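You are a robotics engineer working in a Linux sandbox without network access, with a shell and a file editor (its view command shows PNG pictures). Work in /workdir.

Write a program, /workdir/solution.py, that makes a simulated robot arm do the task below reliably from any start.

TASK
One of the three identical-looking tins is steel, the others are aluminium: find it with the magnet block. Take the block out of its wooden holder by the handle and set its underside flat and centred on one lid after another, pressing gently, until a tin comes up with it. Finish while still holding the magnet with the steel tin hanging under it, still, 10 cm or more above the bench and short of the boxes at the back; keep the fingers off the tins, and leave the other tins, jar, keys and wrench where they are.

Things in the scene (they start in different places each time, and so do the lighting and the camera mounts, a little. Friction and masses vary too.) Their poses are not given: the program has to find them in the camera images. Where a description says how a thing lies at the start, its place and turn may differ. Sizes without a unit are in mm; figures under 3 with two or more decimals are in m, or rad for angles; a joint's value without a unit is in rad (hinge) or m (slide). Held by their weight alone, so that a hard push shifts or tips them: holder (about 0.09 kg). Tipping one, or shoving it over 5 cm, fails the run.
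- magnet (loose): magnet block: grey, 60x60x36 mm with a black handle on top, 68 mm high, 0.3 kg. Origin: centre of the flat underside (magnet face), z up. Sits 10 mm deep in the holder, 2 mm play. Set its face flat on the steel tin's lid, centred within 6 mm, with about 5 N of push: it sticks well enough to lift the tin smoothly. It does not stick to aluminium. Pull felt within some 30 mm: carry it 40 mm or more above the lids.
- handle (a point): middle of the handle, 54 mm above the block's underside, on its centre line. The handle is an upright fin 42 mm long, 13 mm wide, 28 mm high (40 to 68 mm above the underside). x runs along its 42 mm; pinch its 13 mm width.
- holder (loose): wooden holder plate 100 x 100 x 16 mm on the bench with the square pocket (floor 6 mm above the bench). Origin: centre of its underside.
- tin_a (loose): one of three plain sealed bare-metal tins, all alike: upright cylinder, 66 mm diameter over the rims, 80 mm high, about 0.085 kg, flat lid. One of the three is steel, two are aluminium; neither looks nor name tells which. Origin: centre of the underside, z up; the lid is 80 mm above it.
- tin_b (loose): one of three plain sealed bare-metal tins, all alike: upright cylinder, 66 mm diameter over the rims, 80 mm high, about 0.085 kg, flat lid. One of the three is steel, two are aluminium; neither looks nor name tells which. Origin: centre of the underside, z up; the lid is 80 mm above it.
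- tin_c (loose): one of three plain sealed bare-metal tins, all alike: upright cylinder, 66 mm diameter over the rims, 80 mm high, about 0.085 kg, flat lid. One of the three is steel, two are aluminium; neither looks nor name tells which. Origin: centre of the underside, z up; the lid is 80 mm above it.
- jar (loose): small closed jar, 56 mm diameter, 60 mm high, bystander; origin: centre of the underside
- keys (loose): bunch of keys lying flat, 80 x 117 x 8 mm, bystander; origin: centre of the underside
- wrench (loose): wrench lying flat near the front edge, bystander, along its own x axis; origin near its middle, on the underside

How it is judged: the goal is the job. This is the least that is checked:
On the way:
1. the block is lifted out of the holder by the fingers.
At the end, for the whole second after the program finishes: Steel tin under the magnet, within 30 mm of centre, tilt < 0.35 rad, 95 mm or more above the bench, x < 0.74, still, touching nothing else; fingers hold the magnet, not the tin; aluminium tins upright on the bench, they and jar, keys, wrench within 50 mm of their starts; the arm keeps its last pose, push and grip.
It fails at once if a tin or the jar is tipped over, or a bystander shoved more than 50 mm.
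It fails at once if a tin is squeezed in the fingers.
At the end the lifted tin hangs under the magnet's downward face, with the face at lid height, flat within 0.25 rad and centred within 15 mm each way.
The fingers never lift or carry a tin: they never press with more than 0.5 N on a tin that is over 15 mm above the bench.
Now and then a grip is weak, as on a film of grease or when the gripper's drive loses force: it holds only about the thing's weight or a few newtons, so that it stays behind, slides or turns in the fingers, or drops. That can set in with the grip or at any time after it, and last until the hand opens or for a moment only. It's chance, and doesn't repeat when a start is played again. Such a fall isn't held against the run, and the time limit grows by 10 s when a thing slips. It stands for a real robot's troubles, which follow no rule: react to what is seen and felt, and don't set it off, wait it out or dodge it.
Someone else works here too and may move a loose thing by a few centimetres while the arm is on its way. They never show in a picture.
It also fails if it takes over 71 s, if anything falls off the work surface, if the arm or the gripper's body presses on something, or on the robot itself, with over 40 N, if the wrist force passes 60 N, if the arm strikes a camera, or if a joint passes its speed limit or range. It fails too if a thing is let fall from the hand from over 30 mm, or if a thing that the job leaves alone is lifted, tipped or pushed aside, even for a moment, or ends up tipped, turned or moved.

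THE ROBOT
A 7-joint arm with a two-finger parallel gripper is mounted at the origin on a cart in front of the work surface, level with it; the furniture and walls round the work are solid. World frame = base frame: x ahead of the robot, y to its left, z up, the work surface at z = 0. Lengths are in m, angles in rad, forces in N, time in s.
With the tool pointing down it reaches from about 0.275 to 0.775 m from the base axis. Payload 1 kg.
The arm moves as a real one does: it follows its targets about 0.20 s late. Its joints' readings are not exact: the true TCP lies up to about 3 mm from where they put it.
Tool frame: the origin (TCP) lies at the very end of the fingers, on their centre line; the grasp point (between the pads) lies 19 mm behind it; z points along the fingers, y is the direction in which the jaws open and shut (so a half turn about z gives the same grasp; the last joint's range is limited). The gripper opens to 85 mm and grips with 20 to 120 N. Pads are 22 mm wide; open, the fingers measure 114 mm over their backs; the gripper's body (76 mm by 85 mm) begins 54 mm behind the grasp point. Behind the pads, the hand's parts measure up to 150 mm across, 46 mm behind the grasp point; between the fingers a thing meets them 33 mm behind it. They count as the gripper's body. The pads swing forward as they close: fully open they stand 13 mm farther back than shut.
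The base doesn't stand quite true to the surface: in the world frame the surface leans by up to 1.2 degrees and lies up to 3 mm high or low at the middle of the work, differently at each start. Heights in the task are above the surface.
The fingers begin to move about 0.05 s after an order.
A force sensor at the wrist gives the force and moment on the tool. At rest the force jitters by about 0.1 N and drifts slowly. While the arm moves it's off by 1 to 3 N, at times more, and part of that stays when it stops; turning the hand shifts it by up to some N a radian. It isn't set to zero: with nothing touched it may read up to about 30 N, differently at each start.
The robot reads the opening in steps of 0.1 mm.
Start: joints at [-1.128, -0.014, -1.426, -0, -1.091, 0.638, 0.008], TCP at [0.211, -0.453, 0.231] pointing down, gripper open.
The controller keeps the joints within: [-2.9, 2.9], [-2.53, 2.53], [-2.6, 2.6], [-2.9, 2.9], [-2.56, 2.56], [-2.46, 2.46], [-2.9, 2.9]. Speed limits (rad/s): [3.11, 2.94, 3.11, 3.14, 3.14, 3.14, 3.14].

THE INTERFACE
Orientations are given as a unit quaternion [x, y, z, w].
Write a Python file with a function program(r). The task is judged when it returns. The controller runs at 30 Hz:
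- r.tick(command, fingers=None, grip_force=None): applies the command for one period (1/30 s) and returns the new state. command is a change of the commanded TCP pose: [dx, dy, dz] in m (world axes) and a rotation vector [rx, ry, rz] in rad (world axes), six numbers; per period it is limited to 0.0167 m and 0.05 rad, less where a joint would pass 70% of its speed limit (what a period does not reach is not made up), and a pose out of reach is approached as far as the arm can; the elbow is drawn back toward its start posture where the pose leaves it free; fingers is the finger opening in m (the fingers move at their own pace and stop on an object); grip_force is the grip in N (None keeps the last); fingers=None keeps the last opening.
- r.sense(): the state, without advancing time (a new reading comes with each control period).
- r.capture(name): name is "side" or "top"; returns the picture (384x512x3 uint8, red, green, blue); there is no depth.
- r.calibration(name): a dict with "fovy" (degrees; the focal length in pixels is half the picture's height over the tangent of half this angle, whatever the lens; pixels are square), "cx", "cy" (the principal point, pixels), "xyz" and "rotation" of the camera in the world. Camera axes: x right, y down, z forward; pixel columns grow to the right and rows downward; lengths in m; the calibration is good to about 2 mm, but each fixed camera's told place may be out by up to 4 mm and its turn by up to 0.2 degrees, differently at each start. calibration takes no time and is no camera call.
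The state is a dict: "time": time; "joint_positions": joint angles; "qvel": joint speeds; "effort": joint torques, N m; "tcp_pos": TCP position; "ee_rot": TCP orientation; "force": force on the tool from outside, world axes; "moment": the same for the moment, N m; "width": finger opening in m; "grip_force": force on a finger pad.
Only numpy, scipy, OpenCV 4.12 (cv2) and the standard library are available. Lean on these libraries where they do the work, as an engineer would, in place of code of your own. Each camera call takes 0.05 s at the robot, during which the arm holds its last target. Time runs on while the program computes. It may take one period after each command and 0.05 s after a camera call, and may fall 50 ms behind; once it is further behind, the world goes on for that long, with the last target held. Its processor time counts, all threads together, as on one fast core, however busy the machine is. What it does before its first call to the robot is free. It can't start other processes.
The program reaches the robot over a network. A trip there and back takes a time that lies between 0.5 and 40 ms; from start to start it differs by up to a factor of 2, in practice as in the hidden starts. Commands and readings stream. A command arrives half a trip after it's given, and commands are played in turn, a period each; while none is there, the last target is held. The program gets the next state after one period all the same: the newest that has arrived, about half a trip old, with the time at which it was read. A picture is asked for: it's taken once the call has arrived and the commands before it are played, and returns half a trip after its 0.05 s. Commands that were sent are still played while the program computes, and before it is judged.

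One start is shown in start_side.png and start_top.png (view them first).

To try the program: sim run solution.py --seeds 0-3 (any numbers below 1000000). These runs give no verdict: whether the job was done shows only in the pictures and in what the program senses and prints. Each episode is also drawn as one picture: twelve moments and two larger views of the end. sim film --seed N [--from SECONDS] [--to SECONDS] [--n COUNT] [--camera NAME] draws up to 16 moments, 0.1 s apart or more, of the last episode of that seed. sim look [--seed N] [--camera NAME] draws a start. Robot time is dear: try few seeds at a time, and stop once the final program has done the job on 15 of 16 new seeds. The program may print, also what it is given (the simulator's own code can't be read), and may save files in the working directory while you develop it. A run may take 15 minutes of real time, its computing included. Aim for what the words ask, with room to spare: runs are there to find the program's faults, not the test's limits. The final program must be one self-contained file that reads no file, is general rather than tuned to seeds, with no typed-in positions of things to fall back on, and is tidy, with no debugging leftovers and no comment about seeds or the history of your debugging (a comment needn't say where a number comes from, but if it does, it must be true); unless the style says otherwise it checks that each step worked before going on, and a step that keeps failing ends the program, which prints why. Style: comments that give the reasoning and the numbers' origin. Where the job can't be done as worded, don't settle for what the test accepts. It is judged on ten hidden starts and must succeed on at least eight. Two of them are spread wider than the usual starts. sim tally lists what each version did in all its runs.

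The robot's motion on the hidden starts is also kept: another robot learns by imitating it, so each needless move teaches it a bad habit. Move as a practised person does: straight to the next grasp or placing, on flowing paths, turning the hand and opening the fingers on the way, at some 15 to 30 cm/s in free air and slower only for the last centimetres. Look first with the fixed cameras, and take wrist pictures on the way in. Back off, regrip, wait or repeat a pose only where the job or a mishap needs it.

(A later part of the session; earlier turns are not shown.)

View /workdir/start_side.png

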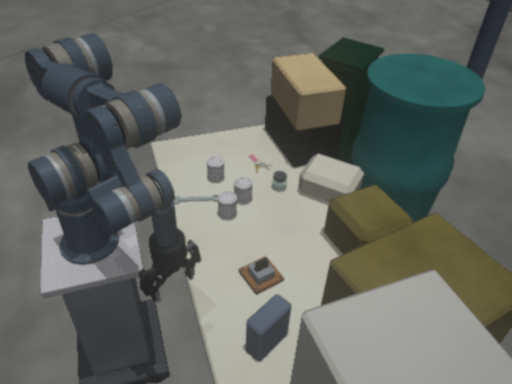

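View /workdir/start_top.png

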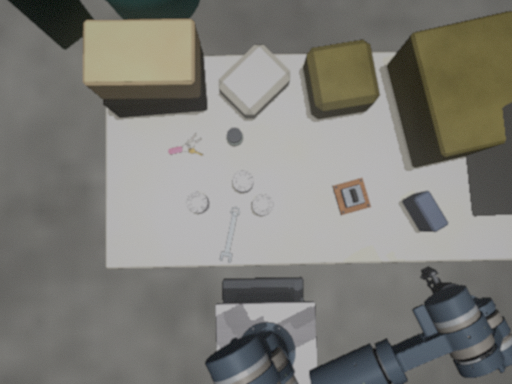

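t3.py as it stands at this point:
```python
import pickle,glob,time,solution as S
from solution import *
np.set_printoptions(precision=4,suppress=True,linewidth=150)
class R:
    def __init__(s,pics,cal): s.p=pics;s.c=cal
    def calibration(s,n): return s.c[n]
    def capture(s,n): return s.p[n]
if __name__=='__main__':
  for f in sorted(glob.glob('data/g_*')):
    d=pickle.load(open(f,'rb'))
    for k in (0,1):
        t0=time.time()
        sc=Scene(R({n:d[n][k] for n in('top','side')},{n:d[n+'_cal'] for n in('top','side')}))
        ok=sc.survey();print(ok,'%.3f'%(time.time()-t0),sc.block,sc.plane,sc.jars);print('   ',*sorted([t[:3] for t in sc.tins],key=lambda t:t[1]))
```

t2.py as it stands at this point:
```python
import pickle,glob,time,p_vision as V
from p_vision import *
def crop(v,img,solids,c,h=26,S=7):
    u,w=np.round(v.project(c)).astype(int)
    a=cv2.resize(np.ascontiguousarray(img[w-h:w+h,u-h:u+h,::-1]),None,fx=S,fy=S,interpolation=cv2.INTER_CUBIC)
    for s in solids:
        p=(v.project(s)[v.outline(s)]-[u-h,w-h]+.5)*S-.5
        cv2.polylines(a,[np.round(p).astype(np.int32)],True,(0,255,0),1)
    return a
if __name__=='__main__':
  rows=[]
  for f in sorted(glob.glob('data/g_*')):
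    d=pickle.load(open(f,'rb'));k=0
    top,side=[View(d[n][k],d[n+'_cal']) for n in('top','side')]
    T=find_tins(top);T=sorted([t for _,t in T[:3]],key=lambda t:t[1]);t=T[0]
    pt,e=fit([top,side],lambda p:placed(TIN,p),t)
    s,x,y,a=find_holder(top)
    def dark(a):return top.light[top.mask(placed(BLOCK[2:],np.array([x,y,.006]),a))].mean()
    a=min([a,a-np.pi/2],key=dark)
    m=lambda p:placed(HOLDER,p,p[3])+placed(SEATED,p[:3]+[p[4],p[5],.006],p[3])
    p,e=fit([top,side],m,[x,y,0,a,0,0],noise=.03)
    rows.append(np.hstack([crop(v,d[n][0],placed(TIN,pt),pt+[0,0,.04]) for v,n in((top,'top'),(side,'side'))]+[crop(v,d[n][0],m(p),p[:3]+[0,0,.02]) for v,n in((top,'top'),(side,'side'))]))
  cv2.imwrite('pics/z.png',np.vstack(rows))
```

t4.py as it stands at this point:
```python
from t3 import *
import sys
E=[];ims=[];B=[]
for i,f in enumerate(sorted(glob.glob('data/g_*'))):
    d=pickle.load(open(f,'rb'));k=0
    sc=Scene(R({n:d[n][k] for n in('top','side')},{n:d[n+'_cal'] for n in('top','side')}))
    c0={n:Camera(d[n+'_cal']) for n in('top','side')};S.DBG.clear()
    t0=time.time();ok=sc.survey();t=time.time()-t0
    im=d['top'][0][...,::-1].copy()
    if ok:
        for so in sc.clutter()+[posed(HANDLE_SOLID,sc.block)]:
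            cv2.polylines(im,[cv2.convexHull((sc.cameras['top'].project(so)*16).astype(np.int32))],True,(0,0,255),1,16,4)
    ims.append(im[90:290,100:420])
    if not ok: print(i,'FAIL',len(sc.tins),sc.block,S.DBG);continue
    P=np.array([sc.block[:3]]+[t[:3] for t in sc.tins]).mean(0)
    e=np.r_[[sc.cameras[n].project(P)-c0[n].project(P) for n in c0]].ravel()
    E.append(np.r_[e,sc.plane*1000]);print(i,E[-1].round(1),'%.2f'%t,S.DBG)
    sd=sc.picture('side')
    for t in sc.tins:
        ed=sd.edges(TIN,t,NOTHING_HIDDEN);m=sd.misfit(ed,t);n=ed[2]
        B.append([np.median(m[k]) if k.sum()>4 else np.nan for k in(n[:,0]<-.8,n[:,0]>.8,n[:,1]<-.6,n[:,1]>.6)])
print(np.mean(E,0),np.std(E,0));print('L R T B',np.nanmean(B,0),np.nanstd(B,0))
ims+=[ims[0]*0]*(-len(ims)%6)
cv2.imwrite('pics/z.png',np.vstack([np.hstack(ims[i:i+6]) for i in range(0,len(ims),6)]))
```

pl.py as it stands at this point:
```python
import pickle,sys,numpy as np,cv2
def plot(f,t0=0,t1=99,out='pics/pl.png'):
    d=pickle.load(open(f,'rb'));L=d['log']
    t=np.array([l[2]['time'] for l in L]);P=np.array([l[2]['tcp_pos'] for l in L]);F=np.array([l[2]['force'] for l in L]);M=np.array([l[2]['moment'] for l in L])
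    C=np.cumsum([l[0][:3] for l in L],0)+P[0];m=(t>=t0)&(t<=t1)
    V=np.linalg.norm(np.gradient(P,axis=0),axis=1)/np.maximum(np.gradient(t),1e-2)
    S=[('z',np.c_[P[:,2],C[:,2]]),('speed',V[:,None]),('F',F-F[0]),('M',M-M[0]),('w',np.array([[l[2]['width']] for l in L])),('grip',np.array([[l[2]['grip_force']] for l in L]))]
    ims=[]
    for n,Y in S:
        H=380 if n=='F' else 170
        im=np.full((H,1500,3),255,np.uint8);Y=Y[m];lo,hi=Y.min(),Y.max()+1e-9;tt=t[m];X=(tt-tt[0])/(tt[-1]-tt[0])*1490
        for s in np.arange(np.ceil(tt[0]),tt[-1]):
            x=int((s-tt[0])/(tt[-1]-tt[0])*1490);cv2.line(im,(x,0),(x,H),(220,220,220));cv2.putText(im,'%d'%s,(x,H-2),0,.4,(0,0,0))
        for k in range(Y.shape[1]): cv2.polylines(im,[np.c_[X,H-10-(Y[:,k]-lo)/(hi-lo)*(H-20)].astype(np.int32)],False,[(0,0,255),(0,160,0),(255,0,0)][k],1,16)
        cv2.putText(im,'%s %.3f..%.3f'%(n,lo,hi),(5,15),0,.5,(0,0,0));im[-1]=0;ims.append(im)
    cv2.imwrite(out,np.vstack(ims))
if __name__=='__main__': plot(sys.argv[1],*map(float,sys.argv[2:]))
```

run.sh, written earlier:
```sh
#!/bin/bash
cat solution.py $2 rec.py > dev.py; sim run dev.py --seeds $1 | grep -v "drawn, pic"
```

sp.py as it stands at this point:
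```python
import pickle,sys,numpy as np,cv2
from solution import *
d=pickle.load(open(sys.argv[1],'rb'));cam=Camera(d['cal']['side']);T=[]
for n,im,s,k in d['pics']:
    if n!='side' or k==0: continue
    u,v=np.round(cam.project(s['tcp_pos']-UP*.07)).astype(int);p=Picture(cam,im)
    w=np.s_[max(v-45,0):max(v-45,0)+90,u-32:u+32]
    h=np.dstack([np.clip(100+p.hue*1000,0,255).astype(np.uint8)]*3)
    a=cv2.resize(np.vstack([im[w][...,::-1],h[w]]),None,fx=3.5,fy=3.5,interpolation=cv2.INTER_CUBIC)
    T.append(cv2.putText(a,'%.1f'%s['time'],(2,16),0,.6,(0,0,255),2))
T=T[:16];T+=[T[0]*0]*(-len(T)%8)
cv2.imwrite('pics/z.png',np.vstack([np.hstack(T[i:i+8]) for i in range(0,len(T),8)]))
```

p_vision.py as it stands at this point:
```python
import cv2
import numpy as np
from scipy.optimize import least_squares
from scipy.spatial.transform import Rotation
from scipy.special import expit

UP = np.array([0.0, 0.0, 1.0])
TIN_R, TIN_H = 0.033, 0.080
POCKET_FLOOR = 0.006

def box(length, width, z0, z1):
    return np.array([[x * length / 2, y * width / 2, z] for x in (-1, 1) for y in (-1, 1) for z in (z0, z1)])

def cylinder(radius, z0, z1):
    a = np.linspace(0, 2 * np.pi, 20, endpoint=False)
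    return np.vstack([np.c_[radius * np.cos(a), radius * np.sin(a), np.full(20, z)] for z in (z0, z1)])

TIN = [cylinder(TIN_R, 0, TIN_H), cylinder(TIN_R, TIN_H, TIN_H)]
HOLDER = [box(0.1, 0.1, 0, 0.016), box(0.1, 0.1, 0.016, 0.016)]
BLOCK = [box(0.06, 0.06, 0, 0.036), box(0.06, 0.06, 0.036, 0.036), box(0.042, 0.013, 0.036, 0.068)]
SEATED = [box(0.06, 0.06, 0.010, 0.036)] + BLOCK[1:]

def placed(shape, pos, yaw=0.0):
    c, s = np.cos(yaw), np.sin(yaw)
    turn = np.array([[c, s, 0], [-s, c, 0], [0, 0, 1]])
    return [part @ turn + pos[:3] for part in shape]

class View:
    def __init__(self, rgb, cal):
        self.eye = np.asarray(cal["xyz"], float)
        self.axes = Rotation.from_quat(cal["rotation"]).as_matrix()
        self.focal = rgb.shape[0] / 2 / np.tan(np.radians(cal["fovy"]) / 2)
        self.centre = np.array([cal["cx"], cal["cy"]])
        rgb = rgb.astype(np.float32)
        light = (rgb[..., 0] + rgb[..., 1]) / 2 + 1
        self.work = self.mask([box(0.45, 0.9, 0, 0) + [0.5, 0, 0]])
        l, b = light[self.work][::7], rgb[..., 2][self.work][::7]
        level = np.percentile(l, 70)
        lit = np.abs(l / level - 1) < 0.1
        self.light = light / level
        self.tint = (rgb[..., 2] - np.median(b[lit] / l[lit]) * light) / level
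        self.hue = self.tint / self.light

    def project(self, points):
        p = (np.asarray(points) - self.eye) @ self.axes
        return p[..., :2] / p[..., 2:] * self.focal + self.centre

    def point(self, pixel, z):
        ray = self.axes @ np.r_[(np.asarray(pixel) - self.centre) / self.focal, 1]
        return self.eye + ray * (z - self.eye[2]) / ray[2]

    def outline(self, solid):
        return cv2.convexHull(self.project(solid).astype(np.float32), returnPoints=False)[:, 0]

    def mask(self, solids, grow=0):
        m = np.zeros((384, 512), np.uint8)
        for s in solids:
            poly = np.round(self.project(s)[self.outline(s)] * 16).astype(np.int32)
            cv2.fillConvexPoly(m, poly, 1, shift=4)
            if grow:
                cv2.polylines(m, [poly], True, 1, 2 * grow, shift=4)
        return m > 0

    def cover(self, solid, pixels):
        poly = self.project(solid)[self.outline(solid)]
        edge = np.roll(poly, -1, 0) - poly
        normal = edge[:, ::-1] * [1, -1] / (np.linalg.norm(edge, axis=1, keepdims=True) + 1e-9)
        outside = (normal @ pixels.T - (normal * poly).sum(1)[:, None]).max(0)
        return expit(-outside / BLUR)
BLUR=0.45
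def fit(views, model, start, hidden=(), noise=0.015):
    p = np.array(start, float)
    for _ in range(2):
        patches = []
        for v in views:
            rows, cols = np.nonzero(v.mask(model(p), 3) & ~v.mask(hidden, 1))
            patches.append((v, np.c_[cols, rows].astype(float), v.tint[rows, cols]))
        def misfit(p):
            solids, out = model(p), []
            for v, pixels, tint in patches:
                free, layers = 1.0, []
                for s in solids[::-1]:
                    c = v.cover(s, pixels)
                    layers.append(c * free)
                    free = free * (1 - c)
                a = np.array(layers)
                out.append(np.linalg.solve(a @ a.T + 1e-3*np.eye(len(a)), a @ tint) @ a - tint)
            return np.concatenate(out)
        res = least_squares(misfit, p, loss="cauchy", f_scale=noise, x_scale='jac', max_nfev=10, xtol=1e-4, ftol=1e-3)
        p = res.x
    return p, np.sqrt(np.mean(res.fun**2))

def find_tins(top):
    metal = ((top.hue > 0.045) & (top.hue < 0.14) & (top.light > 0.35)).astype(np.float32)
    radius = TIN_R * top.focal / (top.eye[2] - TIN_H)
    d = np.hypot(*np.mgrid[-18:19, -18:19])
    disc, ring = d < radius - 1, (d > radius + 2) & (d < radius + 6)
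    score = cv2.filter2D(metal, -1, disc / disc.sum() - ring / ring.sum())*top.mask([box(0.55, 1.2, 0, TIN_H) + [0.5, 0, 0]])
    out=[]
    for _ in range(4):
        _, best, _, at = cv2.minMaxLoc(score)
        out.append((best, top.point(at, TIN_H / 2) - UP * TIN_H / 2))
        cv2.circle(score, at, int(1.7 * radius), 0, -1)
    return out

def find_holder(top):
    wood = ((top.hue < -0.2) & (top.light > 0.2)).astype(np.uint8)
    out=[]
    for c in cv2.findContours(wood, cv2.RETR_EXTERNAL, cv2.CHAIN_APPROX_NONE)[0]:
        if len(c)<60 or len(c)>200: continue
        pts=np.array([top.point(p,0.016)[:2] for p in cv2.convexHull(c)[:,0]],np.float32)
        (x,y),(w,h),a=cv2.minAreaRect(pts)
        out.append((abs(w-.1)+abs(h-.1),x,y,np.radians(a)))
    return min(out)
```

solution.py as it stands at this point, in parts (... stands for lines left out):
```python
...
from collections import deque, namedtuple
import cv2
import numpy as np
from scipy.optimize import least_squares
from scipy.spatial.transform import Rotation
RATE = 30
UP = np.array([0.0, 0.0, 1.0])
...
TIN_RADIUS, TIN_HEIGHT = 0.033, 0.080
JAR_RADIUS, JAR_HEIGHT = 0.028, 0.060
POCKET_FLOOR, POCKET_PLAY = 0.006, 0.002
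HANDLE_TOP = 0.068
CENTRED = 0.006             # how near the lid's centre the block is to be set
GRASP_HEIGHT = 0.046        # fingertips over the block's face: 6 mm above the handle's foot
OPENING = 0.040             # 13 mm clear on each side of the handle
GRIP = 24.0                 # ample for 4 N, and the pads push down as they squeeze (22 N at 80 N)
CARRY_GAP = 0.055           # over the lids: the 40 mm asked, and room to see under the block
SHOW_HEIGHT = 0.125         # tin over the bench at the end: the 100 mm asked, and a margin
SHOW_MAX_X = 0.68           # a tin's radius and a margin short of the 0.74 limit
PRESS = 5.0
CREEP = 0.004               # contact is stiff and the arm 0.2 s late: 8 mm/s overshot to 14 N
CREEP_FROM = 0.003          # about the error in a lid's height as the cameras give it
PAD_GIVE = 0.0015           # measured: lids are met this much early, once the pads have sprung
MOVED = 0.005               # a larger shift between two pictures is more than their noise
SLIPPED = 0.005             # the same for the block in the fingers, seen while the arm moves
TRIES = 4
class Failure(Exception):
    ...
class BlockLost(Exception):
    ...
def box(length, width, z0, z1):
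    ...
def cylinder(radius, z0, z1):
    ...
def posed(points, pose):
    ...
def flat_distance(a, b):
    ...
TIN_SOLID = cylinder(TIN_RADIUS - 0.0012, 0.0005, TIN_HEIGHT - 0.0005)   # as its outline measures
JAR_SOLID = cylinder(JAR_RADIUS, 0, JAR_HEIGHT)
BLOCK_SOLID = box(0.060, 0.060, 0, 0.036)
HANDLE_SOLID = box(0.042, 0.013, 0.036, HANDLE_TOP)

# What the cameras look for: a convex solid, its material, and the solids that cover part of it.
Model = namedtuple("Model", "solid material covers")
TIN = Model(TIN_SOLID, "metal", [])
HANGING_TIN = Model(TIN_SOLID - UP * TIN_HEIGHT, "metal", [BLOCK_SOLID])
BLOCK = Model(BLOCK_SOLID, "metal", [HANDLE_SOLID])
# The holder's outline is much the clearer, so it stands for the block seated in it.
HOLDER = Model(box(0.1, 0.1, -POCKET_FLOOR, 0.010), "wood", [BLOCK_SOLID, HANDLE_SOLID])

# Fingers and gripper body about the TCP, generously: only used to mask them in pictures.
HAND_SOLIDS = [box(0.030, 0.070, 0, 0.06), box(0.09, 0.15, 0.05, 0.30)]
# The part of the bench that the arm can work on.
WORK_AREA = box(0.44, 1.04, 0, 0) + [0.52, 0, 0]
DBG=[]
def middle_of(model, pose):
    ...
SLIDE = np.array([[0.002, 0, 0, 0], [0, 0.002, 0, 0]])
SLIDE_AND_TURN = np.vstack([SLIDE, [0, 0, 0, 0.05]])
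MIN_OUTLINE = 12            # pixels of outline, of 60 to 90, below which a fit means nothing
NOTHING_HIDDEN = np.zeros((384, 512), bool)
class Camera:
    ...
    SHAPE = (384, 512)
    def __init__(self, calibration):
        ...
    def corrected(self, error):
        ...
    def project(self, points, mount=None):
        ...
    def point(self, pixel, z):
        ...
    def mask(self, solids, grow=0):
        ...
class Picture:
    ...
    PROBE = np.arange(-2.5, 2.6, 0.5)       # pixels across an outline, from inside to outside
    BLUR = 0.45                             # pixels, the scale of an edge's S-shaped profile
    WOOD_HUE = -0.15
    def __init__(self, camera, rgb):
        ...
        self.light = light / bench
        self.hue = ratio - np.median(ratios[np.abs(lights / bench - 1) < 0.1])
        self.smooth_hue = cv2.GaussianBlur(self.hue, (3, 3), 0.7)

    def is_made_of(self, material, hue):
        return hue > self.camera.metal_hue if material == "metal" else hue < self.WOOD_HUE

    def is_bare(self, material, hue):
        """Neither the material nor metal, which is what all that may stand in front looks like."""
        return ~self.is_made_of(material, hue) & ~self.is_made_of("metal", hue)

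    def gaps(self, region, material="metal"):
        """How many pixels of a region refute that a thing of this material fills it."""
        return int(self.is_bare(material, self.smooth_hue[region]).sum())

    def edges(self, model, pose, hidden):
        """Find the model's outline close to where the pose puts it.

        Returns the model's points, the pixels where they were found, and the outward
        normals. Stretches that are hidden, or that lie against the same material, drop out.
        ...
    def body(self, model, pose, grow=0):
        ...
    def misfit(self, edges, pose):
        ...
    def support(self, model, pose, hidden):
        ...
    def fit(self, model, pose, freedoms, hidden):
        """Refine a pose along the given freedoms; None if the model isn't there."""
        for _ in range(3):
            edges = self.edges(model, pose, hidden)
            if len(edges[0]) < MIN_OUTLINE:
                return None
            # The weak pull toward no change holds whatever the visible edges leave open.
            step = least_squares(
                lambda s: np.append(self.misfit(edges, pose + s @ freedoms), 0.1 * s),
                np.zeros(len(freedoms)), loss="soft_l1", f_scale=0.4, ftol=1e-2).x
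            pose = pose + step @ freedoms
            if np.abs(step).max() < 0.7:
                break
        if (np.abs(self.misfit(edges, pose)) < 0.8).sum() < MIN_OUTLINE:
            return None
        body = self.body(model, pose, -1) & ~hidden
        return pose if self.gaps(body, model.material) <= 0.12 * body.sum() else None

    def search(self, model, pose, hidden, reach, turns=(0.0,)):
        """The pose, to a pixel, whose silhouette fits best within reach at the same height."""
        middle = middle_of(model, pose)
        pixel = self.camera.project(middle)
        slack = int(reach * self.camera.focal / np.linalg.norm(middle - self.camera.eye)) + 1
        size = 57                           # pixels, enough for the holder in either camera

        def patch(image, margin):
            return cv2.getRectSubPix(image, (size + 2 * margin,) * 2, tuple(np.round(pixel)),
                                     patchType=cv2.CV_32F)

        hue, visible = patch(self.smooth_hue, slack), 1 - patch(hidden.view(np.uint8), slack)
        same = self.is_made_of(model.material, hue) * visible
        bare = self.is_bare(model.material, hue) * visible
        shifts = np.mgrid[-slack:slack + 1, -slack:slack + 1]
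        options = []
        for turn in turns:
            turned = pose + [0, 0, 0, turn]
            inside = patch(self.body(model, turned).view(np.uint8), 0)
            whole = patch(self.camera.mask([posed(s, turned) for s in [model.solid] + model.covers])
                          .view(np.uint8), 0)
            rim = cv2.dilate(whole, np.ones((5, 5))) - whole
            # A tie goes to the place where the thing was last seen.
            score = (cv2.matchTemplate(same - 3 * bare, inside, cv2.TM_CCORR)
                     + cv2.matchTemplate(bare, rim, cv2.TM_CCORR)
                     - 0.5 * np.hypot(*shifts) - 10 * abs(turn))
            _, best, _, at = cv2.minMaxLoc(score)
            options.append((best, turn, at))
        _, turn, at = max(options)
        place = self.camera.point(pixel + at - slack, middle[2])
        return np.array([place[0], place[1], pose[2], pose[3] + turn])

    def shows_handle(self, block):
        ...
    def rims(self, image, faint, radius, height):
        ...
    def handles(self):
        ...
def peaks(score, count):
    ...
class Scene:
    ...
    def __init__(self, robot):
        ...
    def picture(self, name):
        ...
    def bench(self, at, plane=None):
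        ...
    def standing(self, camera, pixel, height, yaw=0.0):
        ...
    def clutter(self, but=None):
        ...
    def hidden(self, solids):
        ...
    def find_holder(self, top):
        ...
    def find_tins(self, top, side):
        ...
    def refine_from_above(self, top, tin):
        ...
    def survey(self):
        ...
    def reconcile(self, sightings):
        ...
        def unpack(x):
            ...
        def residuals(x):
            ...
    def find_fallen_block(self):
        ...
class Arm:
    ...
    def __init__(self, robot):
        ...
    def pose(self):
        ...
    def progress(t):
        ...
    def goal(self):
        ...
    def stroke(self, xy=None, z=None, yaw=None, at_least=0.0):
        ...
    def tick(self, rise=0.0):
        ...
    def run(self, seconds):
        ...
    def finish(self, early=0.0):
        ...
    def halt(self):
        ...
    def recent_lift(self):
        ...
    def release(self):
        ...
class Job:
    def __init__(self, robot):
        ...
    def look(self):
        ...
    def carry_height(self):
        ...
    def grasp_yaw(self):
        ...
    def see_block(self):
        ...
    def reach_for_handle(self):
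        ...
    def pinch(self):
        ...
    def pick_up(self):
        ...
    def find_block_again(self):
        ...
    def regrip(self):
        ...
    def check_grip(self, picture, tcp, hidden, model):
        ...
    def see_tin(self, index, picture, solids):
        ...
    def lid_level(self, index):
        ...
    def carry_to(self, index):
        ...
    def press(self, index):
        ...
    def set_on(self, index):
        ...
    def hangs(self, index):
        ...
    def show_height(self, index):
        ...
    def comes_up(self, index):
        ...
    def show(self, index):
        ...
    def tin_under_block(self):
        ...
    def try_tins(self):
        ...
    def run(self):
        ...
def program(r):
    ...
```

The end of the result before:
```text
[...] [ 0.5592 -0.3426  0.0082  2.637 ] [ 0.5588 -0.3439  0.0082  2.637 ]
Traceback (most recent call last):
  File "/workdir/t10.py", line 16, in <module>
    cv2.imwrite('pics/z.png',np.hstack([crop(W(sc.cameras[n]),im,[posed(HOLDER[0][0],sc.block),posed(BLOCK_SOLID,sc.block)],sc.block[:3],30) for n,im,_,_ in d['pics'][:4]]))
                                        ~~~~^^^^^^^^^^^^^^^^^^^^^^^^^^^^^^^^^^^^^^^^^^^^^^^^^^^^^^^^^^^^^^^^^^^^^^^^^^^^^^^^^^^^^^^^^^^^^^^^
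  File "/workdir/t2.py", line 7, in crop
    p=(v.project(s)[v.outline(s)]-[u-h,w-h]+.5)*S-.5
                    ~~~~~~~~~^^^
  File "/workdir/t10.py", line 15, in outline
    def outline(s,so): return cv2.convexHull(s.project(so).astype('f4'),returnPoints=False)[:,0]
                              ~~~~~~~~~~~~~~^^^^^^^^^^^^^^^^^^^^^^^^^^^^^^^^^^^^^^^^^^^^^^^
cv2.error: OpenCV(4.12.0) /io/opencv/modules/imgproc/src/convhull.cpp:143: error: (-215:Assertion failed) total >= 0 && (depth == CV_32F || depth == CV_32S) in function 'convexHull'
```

```bash
cd /workdir; cat > t11.py <<'E'
from t3 import *
from t2 import crop
class W:
    def __init__(s,c): s.project=c.project
    def outline(s,so): return cv2.convexHull(s.project(so).astype('f4'),returnPoints=False)[:,0]
I=[];B=[]
for i,f in enumerate(sorted(glob.glob('data/g_*'))):
    d=pickle.load(open(f,'rb'));k=0
    sc=Scene(R({n:d[n][k] for n in('top','side')},{n:d[n+'_cal'] for n in('top','side')}));S.DBG.clear();sc.survey()
    sd=sc.picture('side');o=[]
    for M,p in((HOLDER,sc.block),(TIN,sc.tins[0])):
        Q=[sd.fit(M,p+[a,b,0,0],SLIDE,NOTHING_HIDDEN) for a,b in((0,0),(.003,0),(-.003,0),(0,.005),(0,-.005))]
        Q=np.array([q-p for q in Q if q is not None])[:,:2]*1000;o+=[Q.mean(0).round(1),np.ptp(Q,axis=0).round(1),len(Q)]
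    q=sd.fit(HOLDER,sc.block,SLIDE,NOTHING_HIDDEN);ed=sd.edges(HOLDER,q,NOTHING_HIDDEN);m=sd.misfit(ed,q);n=ed[2]
    B.append([np.median(m[k]) if k.sum()>2 else np.nan for k in(n[:,0]<-.6,n[:,0]>.6,n[:,1]<-.6,n[:,1]>.6)])
    print(i,*o,np.round(B[-1],2))
    a=crop(W(sd.camera),d['side'][0],[posed(HOLDER.solid,q)],q[:3],24,6);u,w=np.round(sd.camera.project(q[:3]))
    for px in ed[1]: cv2.circle(a,tuple(int(x) for x in (px-[u-24,w-24]+.5)*6-.5),1,(255,0,0),-1)
    I.append(a)
print(np.nanmean(B,0))
cv2.imwrite('pics/z.png',np.vstack([np.hstack(I[i:i+6]) for i in range(0,24,6)]))
E
python3 t11.py
```

View /workdir/pics/z.png

```text
0 [ 0.4 -0.1] [0.4 0.5] 5 [-0.6 -0.8] [0.2 0.2] 5 [0.48 0.14 0.59 0.11]
1 [-0.1 -0.4] [0.4 0.9] 5 [-0.2  0.1] [0.2 0.5] 5 [0.31 0.28 0.36 0.01]
2 [-0.  -0.1] [0.1 1.2] 5 [-0.2 -0.7] [0.3 0.2] 5 [0.32 0.42 0.92 0.06]
3 [ 0.5 -0.6] [0.6 1.4] 5 [-0.2 -0.4] [0.3 0.5] 5 [ 0.17  0.11 -0.07 -0.04]
4 [0.  0.3] [0.3 1.2] 5 [-0.1 -0.5] [0.2 0.4] 5 [0.16 0.17 0.52 0.09]
5 [-0.3 -0.4] [2.1 4.1] 5 [-0.4 -1. ] [0.3 0.2] 5 [ 0.16  0.16  0.83 -0.05]
6 [ 0.3 -0.4] [0.3 1.5] 5 [-0.2 -0.3] [0.2 0.1] 5 [0.4  0.48 0.49 0.07]
7 [-0.2 -0.4] [0.8 3. ] 5 [-0.3 -0.5] [0.1 0.2] 5 [0.17 0.25 0.63 0.03]
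8 [ 0.1 -0.2] [0.6 1.5] 5 [-0.3 -0.1] [0.2 0.3] 5 [0.2  0.17 0.41 0.02]
9 [0.8 0.3] [2.1 1.1] 5 [-1.1 -1.9] [0.3 0.3] 5 [0.2  0.9  0.88 0.15]
10 [ 0.8 -0.2] [1.6 1.2] 5 [-0.8 -1.2] [0.3 0.3] 5 [0.59 0.14 0.79 0.14]
11 [ 0.2 -0.1] [0.3 0.7] 5 [-0.2  0.1] [0.3 0.6] 5 [ 0.25  0.25  0.17 -0.02]
12 [ 0.1 -0.4] [0.4 1.2] 5 [-0.1  0.1] [0.2 0.4] 5 [0.26 0.24 0.69 0.03]
13 [0.  0.1] [0.3 0.4] 5 [-0.5 -1.2] [0.3 0.2] 5 [0.06 0.18 0.59 0.09]
14 [ 0.  -0.1] [0.1 1. ] 5 [ 0.1 -0. ] [0.3 0.4] 5 [0.28 0.42 0.47 0.07]
15 [-0.  -0.3] [0.3 0.7] 5 [-0.1 -0.3] [0.1 0.2] 5 [0.36 0.37 0.65 0.1 ]
16 [ 0.2 -0.5] [0.3 1.2] 5 [0.3 0. ] [0.3 0.3] 5 [0.41 0.17 0.68 0.02]
17 [0.2 0.1] [0.3 1.4] 5 [-0.2  0. ] [0.3 0.2] 5 [0.15 0.15 0.73 0.09]
18 [ 0.  -0.4] [0.4 1. ] 5 [0.1 0. ] [0.2 0.3] 5 [0.17 0.14 0.27 0.03]
19 [ 0.1 -0.3] [0.4 0.7] 5 [-0.1 -0.1] [0.2 0.3] 5 [0.36 0.33 0.38 0.06]
20 [0.1 0.2] [0.3 1.4] 5 [ 0.2 -0.3] [0.1 0.2] 5 [0.22 0.28 0.61 0.11]
21 [-0.  -0.1] [0.1 2.8] 5 [-0.  -0.8] [0.1 0.1] 5 [0.3  0.36 0.7  0.08]
22 [-0.  -0.6] [0.4 1.6] 5 [-0.4 -0.4] [0.3 0.5] 5 [0.29 0.39 0.44 0.03]
23 [-0.   0.5] [0.1 0.5] 5 [-0.2 -0.4] [0.1 0.1] 5 [0.22 0.35 0.45 0.17]
24 [ 0. -0.] [0.1 0.8] 5 [ 0.3 -1. ] [0.4 0.8] 5 [0.17 0.52 0.55 0.14]
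25 [-0.1  0.1] [0.3 1. ] 5 [ 0.  -0.4] [0.2 0.7] 5 [0.39 0.37 0.67 0.12]
26 [ 0.  -0.1] [0.2 1.5] 5 [-0.4 -0.6] [0.1 0.1] 5 [0.24 0.4  0.43 0.15]
27 [0.4 0.6] [2.8 4.7] 5 [0.2 0.6] [0.2 0.3] 5 [ 0.19  0.15 -0.05   nan]
Traceback (most recent call last):
  File "/workdir/t11.py", line 13, in <module>
    Q=np.array([q-p for q in Q if q is not None])[:,:2]*1000;o+=[Q.mean(0).round(1),np.ptp(Q,axis=0).round(1),len(Q)]
      ~~~~~~~~~~~~~~~~~~~~~~~~~~~~~~~~~~~~~~~~~~~^^^^^^
IndexError: too many indices for array: array is 1-dimensional, but 2 were indexed
```

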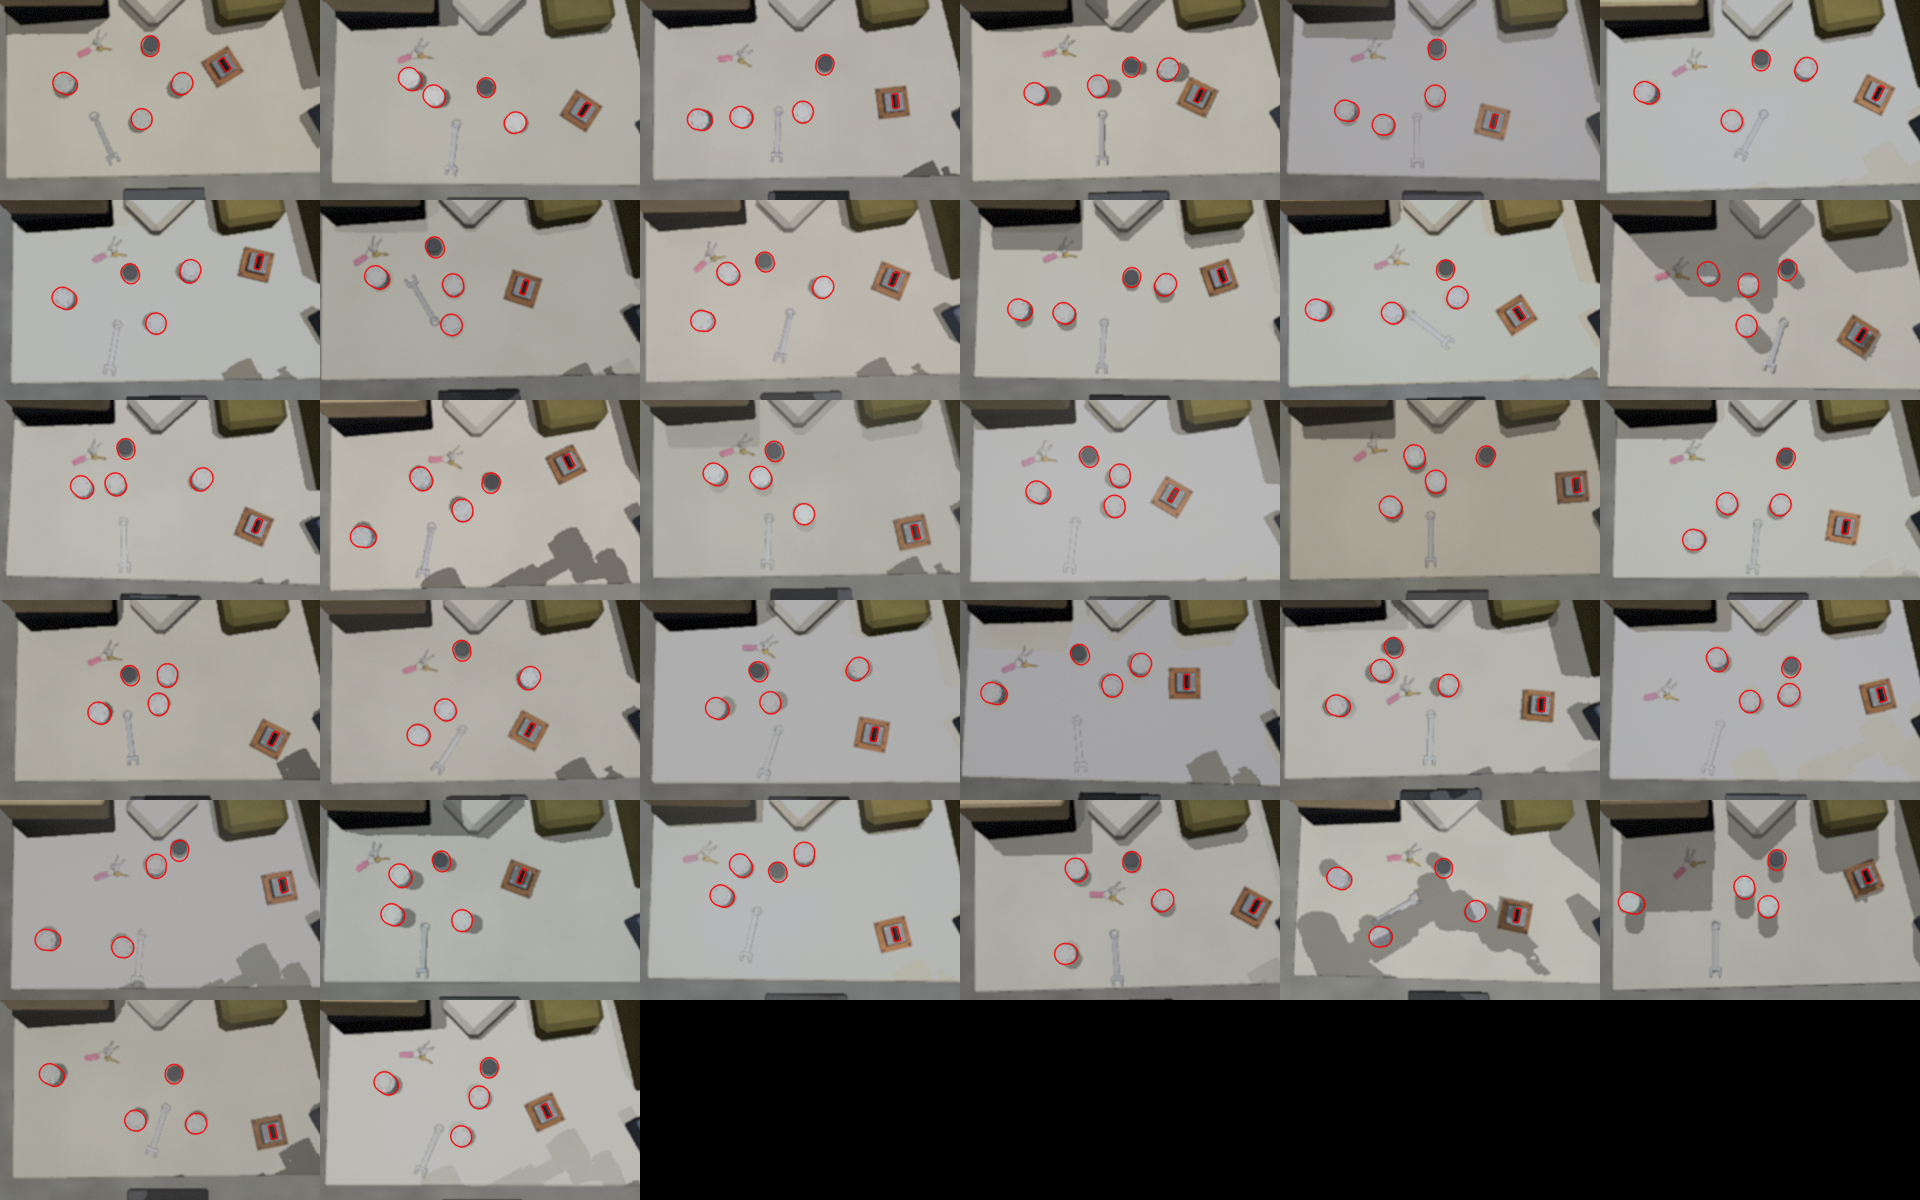

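```bash
cd /workdir; python3 - <<'E'
s=open('solution.py').read()
def rep(a,b,n=1):
    global s
    assert s.count(a)>=1,a
    s=s.replace(a,b)
rep('box(0.1, 0.1, -POCKET_FLOOR, 0.010)','box(0.098, 0.098, -POCKET_FLOOR, 0.010)')
rep('''        body = self.body(model, pose, -1) & ~hidden
        return pose if self.gaps(body, model.material) <= 0.12 * body.sum() else None
''','''        body = self.body(model, pose, -1) & ~hidden
        return pose if model.material == "wood" or self.gaps(body) <= 0.12 * body.sum() else None
''')
rep('''    def is_bare(self, material, hue):
        """Neither the material nor metal, which is what all that may stand in front looks like."""
        return ~self.is_made_of(material, hue) & ~self.is_made_of("metal", hue)

    def gaps(self, region, material="metal"):
        """How many pixels of a region refute that a thing of this material fills it."""
        return int(self.is_bare(material, self.smooth_hue[region]).sum())
''','''    def gaps(self, region):
        """How many pixels of a region show something other than metal."""
        return int((~self.is_made_of("metal", self.smooth_hue[region])).sum())
''')
rep('''        bare = self.is_bare(model.material, hue) * visible
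''','''        # Whatever may stand in front looks like metal, so only the rest refutes a place.
        bare = (visible - same) * ~self.is_made_of("metal", hue)
''')
rep('''        for _ in range(3):
            edges =''','''        for _ in range(4):
            edges =''')
rep('np.abs(step).max() < 0.7','np.abs(step).max() < 0.4')
open('solution.py','w').write(s)
E
python3 t11.py | tail -7; python3 t4.py | tail -2; ./run.sh 4-7
```

```text
26 [ 0. -0.] [0.2 0.5] 5 [-0.3 -0.5] [0.1 0.1] 5 [ 0.   -0.06  0.    0.03]
27 [0.8 1. ] [1.7 2.9] 5 [0.  0.4] [0.2 0.2] 5 [-0.09 -0.11 -0.05  0.48]
28 [-0.1 -0.6] [0.2 0.2] 5 [0.2 0.7] [0.3 0.3] 5 [-0.1  -0.09 -0.11 -0.05]
29 [ 0.1 -0.2] [0.3 0.1] 5 [-0.2  0.4] [0.3 0.1] 5 [0.07 0.32 0.19 0.03]
30 [ 0.2 -0.5] [0.1 0.3] 5 [-0.4 -1. ] [0.2 0.2] 5 [ 0.12  0.08  0.24 -0.01]
31 [ 0.2 -0.1] [0.3 0.2] 5 [-0.2 -0.5] [0.1 0.1] 5 [0.1  0.06 0.3  0.08]
[0.0225 0.0206 0.2456 0.0469]
[ 0.091   0.0934 -0.1647 -0.1634  0.0989  0.3335  0.3132] [0.5839 0.6712 0.7397 0.6452 0.4223 7.7047 9.4368]
L R T B [0.1132 0.1482 0.1035 0.0879] [0.1015 0.1078 0.1694 0.1232]
seed 4: ran (59.83 s, 0.22 s of it while the program computed)
  peaks (forces smoothed over 0.04 s; joint_speed as a share of its limit): {'wrist_N': 8.25, 'joint_speed': 0.28}
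  printed:
    SEEB [-0.5 -0.9  0.   5. ] True
    PINCH False -1.3 [ -1.3  -0.6 -49.1   0. ]
    The block has slipped out of the fingers; fetching it.
    SEEB [-2.9  1.6  0.   7.1] True
    SEEB [0.2 0.3 0.  4.1] True
    PINCH False 0.1 [ -0.6   0.7 -49.1   0. ]
    GRIP 0.0 None
    GRIP 0.008 None
    GRIP 0.016 None
    SEET [ 0.  -0.8]
    PRESS 0 push 4.3 dz -0.0012
    CENTRE [-0.2  0.1]
    HANG 5 18 120 2 rise 0.047
    GRIP 0.0 (array([-1.8,  0.7,  6.2]), 7)
    SEET [-0.6 -1.4]
    PRESS 1 push 8.0 dz 0.0002
    CENTRE [-1.  -1.2]
    HANG 4 25 114 3 rise 0.046
    GRIP 0.0 None
    GRIP 0.008 None
    GRIP 0.016 None
    SEET [0.  1.6]
    PRESS 2 push 5.4 dz 0.0001
    CENTRE [-1.4  3.2]
    HANG 152 12 104 104 rise 0.049
    GRIP 0.0 (array([-1.9,  0.7,  2.4]), 16)
    HANG 317 0 317 317 rise 0.126
    GRIP 0.0 None
    GRIP 0.008 (array([ -8.5,   3.1, -10.2]), 12)
    GRIP 0.0 None
    GRIP 0.008 None
    GRIP 0.016 None
    SEET None
    PRESS 2 push 4.8 dz -0.0101
    CENTRE [ 7.  -0.5]
    The grip is slipping; taking a fresh one.
    PINCH True 0.0 [ -8.8   3.6 -48.    0. ]
    HANG 164 25 104 104 rise 0.049
    GRIP 0.0 (array([ 6.8, -2.4,  5.1]), 16)
    HANG 317 0 317 317 rise 0.126
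    GRIP 0.0 None
    GRIP 0.008 (array([-10.7,   3.9, -11.6]), 11)
    GRIP 0.0 None
    GRIP 0.008 None
    GRIP 0.016 None
    SEET None
    The block did not land on the middle of the lid; trying again.
    GRIP 0.0 None
    GRIP 0.008 None
    GRIP 0.016 None
    SEET [47.9 87.4]
    The tin has been moved; following it.
    GRIP 0.0 None
    GRIP 0.008 None
    GRIP 0.016 None
    SEET None
    The block did not land on the middle of the lid; trying again.
    GRIP 0.0 None
    GRIP 0.008 None
    GRIP 0.016 None
    SEET None
    The block did not land on the middle of the lid; trying again.
    GRIP 0.0 None
    GRIP 0.008 None
    GRIP 0.016 None
    SEET None
    The block did not land on the middle of the lid; trying again.
    Stopped: could not set the block on the middle of a lid.
    /workdir/data/r_1799219593505.pkl t=58.5
seed 5: ran (17.02 s, 0.16 s of it while the program computed)
  peaks (forces smoothed over 0.04 s; joint_speed as a share of its limit): {'wrist_N': 6.15, 'joint_speed': 0.21}
  printed:
    SEEB [ 0.3 -0.1  0.  -1.7] True
    PINCH False -0.7 [ -0.8  -0.2 -49.1   0. ]
    GRIP 0.0 (array([ 0.3, -0.1,  5.6]), 9)
    SEET [-0.5 -0.3]
    PRESS 0 push 4.9 dz -0.0012
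    CENTRE [-0.1  1.2]
    HANG 5 91 162 2 rise 0.055
    GRIP 0.0 (array([-0.6,  0.2,  4.3]), 12)
    SEET [-0.7 -0.4]
    PRESS 1 push 6.1 dz -0.0016
    CENTRE [-0.4  0.5]
    HANG 193 4 138 138 rise 0.051
    GRIP 0.0 (array([-0. ,  0. ,  1.9]), 20)
    HANG 433 0 417 417 rise 0.126
    GRIP 0.0 (array([-1.2,  0.4, -0.1]), 15)
    The steel tin hangs under the magnet.
    /workdir/data/r_1799219411984.pkl t=15.7
seed 6: ran (12.07 s, 0.17 s of it while the program computed)
  peaks (forces smoothed over 0.04 s; joint_speed as a share of its limit): {'wrist_N': 7.65, 'joint_speed': 0.2}
  printed:
    SEEB [ 0.1 -0.2  0.   5.3] True
    PINCH False 0.3 [ -0.8   0.8 -48.9   0. ]
    GRIP 0.0 (array([ 0.4, -0.1,  8.1]), 7)
    SEET [ 0.2 -0.3]
    PRESS 0 push 5.7 dz -0.0016
    CENTRE [-0.5  1.3]
    HANG 167 1 120 120 rise 0.047
    GRIP 0.0 (array([ 0.2, -0.1,  3.9]), 19)
    HANG 412 0 396 396 rise 0.125
    GRIP 0.0 (array([-0.4,  0.1,  2.5]), 19)
    The steel tin hangs under the magnet.
    /workdir/data/r_1799219398212.pkl t=10.8
seed 7: ran (12.01 s, 0.16 s of it while the program computed)
  peaks (forces smoothed over 0.04 s; joint_speed as a share of its limit): {'wrist_N': 9.6, 'joint_speed': 0.2}
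  printed:
    SEEB [-1.1 -2.6  0.  -5.5] True
    PINCH False -1.9 [ -1.3  -1.4 -49.1   0. ]
    GRIP 0.0 (array([-1.5,  0.5,  6. ]), 12)
    SEET [-1.  -1.4]
    PRESS 0 push 8.1 dz 0.0007
    CENTRE [-0.2 -0.8]
    HANG 155 6 123 123 rise 0.048
    GRIP 0.0 (array([ 0.2, -0.1,  0.5]), 20)
    HANG 395 0 391 390 rise 0.125
    GRIP 0.0 (array([-0.6,  0.2,  0.4]), 13)
    The steel tin hangs under the magnet.
    /workdir/data/r_1799219401708.pkl t=10.7
4 run
```

```bash
cd /workdir; python3 pl.py data/r_1799219593505.pkl 2 11; python3 sp.py data/r_1799219593505.pkl; python3 - <<'E'
import pickle,numpy as np,cv2
from solution import *
d=pickle.load(open('data/r_1799219593505.pkl','rb'))
for l in d['log']:
    s=l[2]
    if 3.4<s['time']<5.2: print('%.2f'%s['time'],s['tcp_pos'].round(4),(s['force']-d['log'][0][2]['force']).round(1),round(s['width'],4),round(s['grip_force'],1))
class R:
    def calibration(s,n): return d['cal'][n]
    def capture(s,n): return {n:im for n,im,_,_ in d['pics'][:2]}[n]
sc=Scene(R());sc.survey();print(sc.cameras['side'].metal_hue)
cv2.imwrite('pics/b.png',np.hstack([d['pics'][1][1][...,::-1],np.dstack([sc.backdrop*255]*3).astype('u1')]))
E
```

View /workdir/pics/z.png

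View /workdir/pics/b.png

```text
3.42 [ 0.5568 -0.3461  0.0628] [ 1.4 -0.5 -0.6] 0.04 0.0
3.46 [ 0.5568 -0.3461  0.0605] [ 0.9 -0.3 -0.5] 0.04 0.0
3.49 [ 0.5568 -0.3461  0.0587] [ 0.2  0.2 -0.4] 0.04 0.0
3.52 [ 0.5569 -0.3461  0.0574] [ 0.  -0.  -0.1] 0.04 0.0
3.56 [ 0.557  -0.3462  0.0565] [ 0.3 -0.   0. ] 0.04 0.0
3.59 [ 0.5572 -0.3463  0.0558] [ 0.5  0.1 -0.1] 0.04 0.0
3.62 [ 0.5573 -0.3464  0.0555] [0.2 0.3 0. ] 0.04 0.0
3.66 [ 0.5575 -0.3465  0.0554] [ 0.3  0.2 -0.2] 0.0376 0.0
3.69 [ 0.5576 -0.3465  0.0553] [ 0.3 -0.  -0. ] 0.0329 0.0
3.73 [ 0.5577 -0.3466  0.0553] [ 0.5 -0.1  0.3] 0.0279 0.0
3.76 [ 0.5578 -0.3467  0.0553] [0.2 0.4 0.1] 0.023 0.0
3.79 [ 0.5579 -0.3467  0.0552] [ 0.2  0.2 -0. ] 0.0179 0.0
3.83 [ 0.5579 -0.3467  0.0552] [-1.8 -3.1  3.7] 0.013 3.9
3.86 [ 0.558  -0.3467  0.0553] [ 1.   3.  10.8] 0.0124 28.9
3.97 [ 0.558  -0.3467  0.0553] [-0.5  1.1  7.1] 0.0124 28.3
4.00 [ 0.5581 -0.3467  0.0552] [-0.3 -0.1  3.3] 0.0124 27.9
4.03 [ 0.5581 -0.3467  0.0552] [-0.7 -0.   2.7] 0.0124 27.7
4.07 [ 0.5581 -0.3467  0.0552] [-0.9 -0.1  2.8] 0.0124 27.7
4.10 [ 0.5581 -0.3467  0.0552] [-0.8  0.2  2.8] 0.0124 27.7
4.13 [ 0.5581 -0.3467  0.0552] [-0.6 -0.1  2.9] 0.0124 27.7
4.17 [ 0.5581 -0.3467  0.0552] [-0.7 -0.1  3. ] 0.0124 27.7
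4.20 [ 0.5581 -0.3467  0.0552] [-0.7  0.2  2.9] 0.0124 27.7
4.23 [ 0.5581 -0.3467  0.0552] [-0.7  0.1  2.9] 0.0124 27.7
4.27 [ 0.5581 -0.3467  0.0552] [ 0.5 -0.7  2.6] 0.0124 27.7
4.30 [ 0.5578 -0.3465  0.0552] [ 1.8 -1.1  2. ] 0.0124 27.7
4.33 [ 0.5567 -0.3459  0.0555] [ 1.2 -0.3 -3.6] 0.0124 26.8
4.37 [ 0.555  -0.3448  0.0566] [ 0.1  0.3 -4.4] 0.0124 26.0
4.40 [ 0.5538 -0.3441  0.0591] [-0.7  0.2 -3.7] 0.0124 23.9
4.43 [ 0.5534 -0.3439  0.0629] [ 0.1 -0.6 -3.8] 0.0123 23.4
4.47 [ 0.5537 -0.3441  0.0682] [-0.4  0.4 -4.1] 0.0122 23.4
4.50 [ 0.5544 -0.3445  0.0747] [ 0.1  0.3 -3.6] 0.0118 23.2
4.53 [ 0.5553 -0.345   0.082 ] [ 0.7  0.3 -1.1] 0.0077 0.0
4.57 [ 0.5563 -0.3456  0.0899] [ 0.1  1.5 -1.2] 0.0024 0.0
4.60 [ 0.5571 -0.3461  0.0981] [ 0.2 -0.  -0.8] 0.0003 0.0
4.63 [ 0.5578 -0.3465  0.1064] [1.3 0.1 0.4] 0.0 0.0
4.67 [ 0.5584 -0.3469  0.1143] [0.8 0.6 0. ] 0.0024 0.0
4.70 [ 0.559  -0.3473  0.1216] [ 0.8 -0.3  1.1] 0.0071 0.0
4.73 [ 0.5596 -0.3477  0.1276] [ 1.1 -0.6  1.4] 0.0121 0.0
4.77 [ 0.5601 -0.3479  0.1321] [ 0.8 -1.   2. ] 0.017 0.0
4.80 [ 0.5602 -0.348   0.135 ] [ 0.6 -0.6  1.8] 0.0221 0.0
4.83 [ 0.5599 -0.3478  0.1366] [0.8 0.1 1.5] 0.0271 0.0
4.87 [ 0.5593 -0.3475  0.1371] [0.7 0.5 1.1] 0.032 0.0
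4.90 [ 0.5587 -0.3471  0.137 ] [ 0.5  0.  -0.4] 0.0371 0.0
4.93 [ 0.5582 -0.3468  0.137 ] [0.1 0.2 0.6] 0.0398 0.0
4.97 [ 0.5578 -0.3466  0.137 ] [-0.2  0.2 -0.2] 0.04 0.0
5.00 [ 0.5577 -0.3465  0.137 ] [0.2 0.1 0.2] 0.04 0.0
5.03 [ 0.5575 -0.3464  0.137 ] [ 0.1  0.1 -0.1] 0.04 0.0
5.07 [ 0.5574 -0.3463  0.137 ] [-0.   0.3 -0.2] 0.04 0.0
5.10 [ 0.5574 -0.3463  0.137 ] [ 0.2  0.2 -0.2] 0.04 0.0
5.13 [ 0.5573 -0.3462  0.1369] [0.3 0.1 0.2] 0.04 0.0
0.02885904
```

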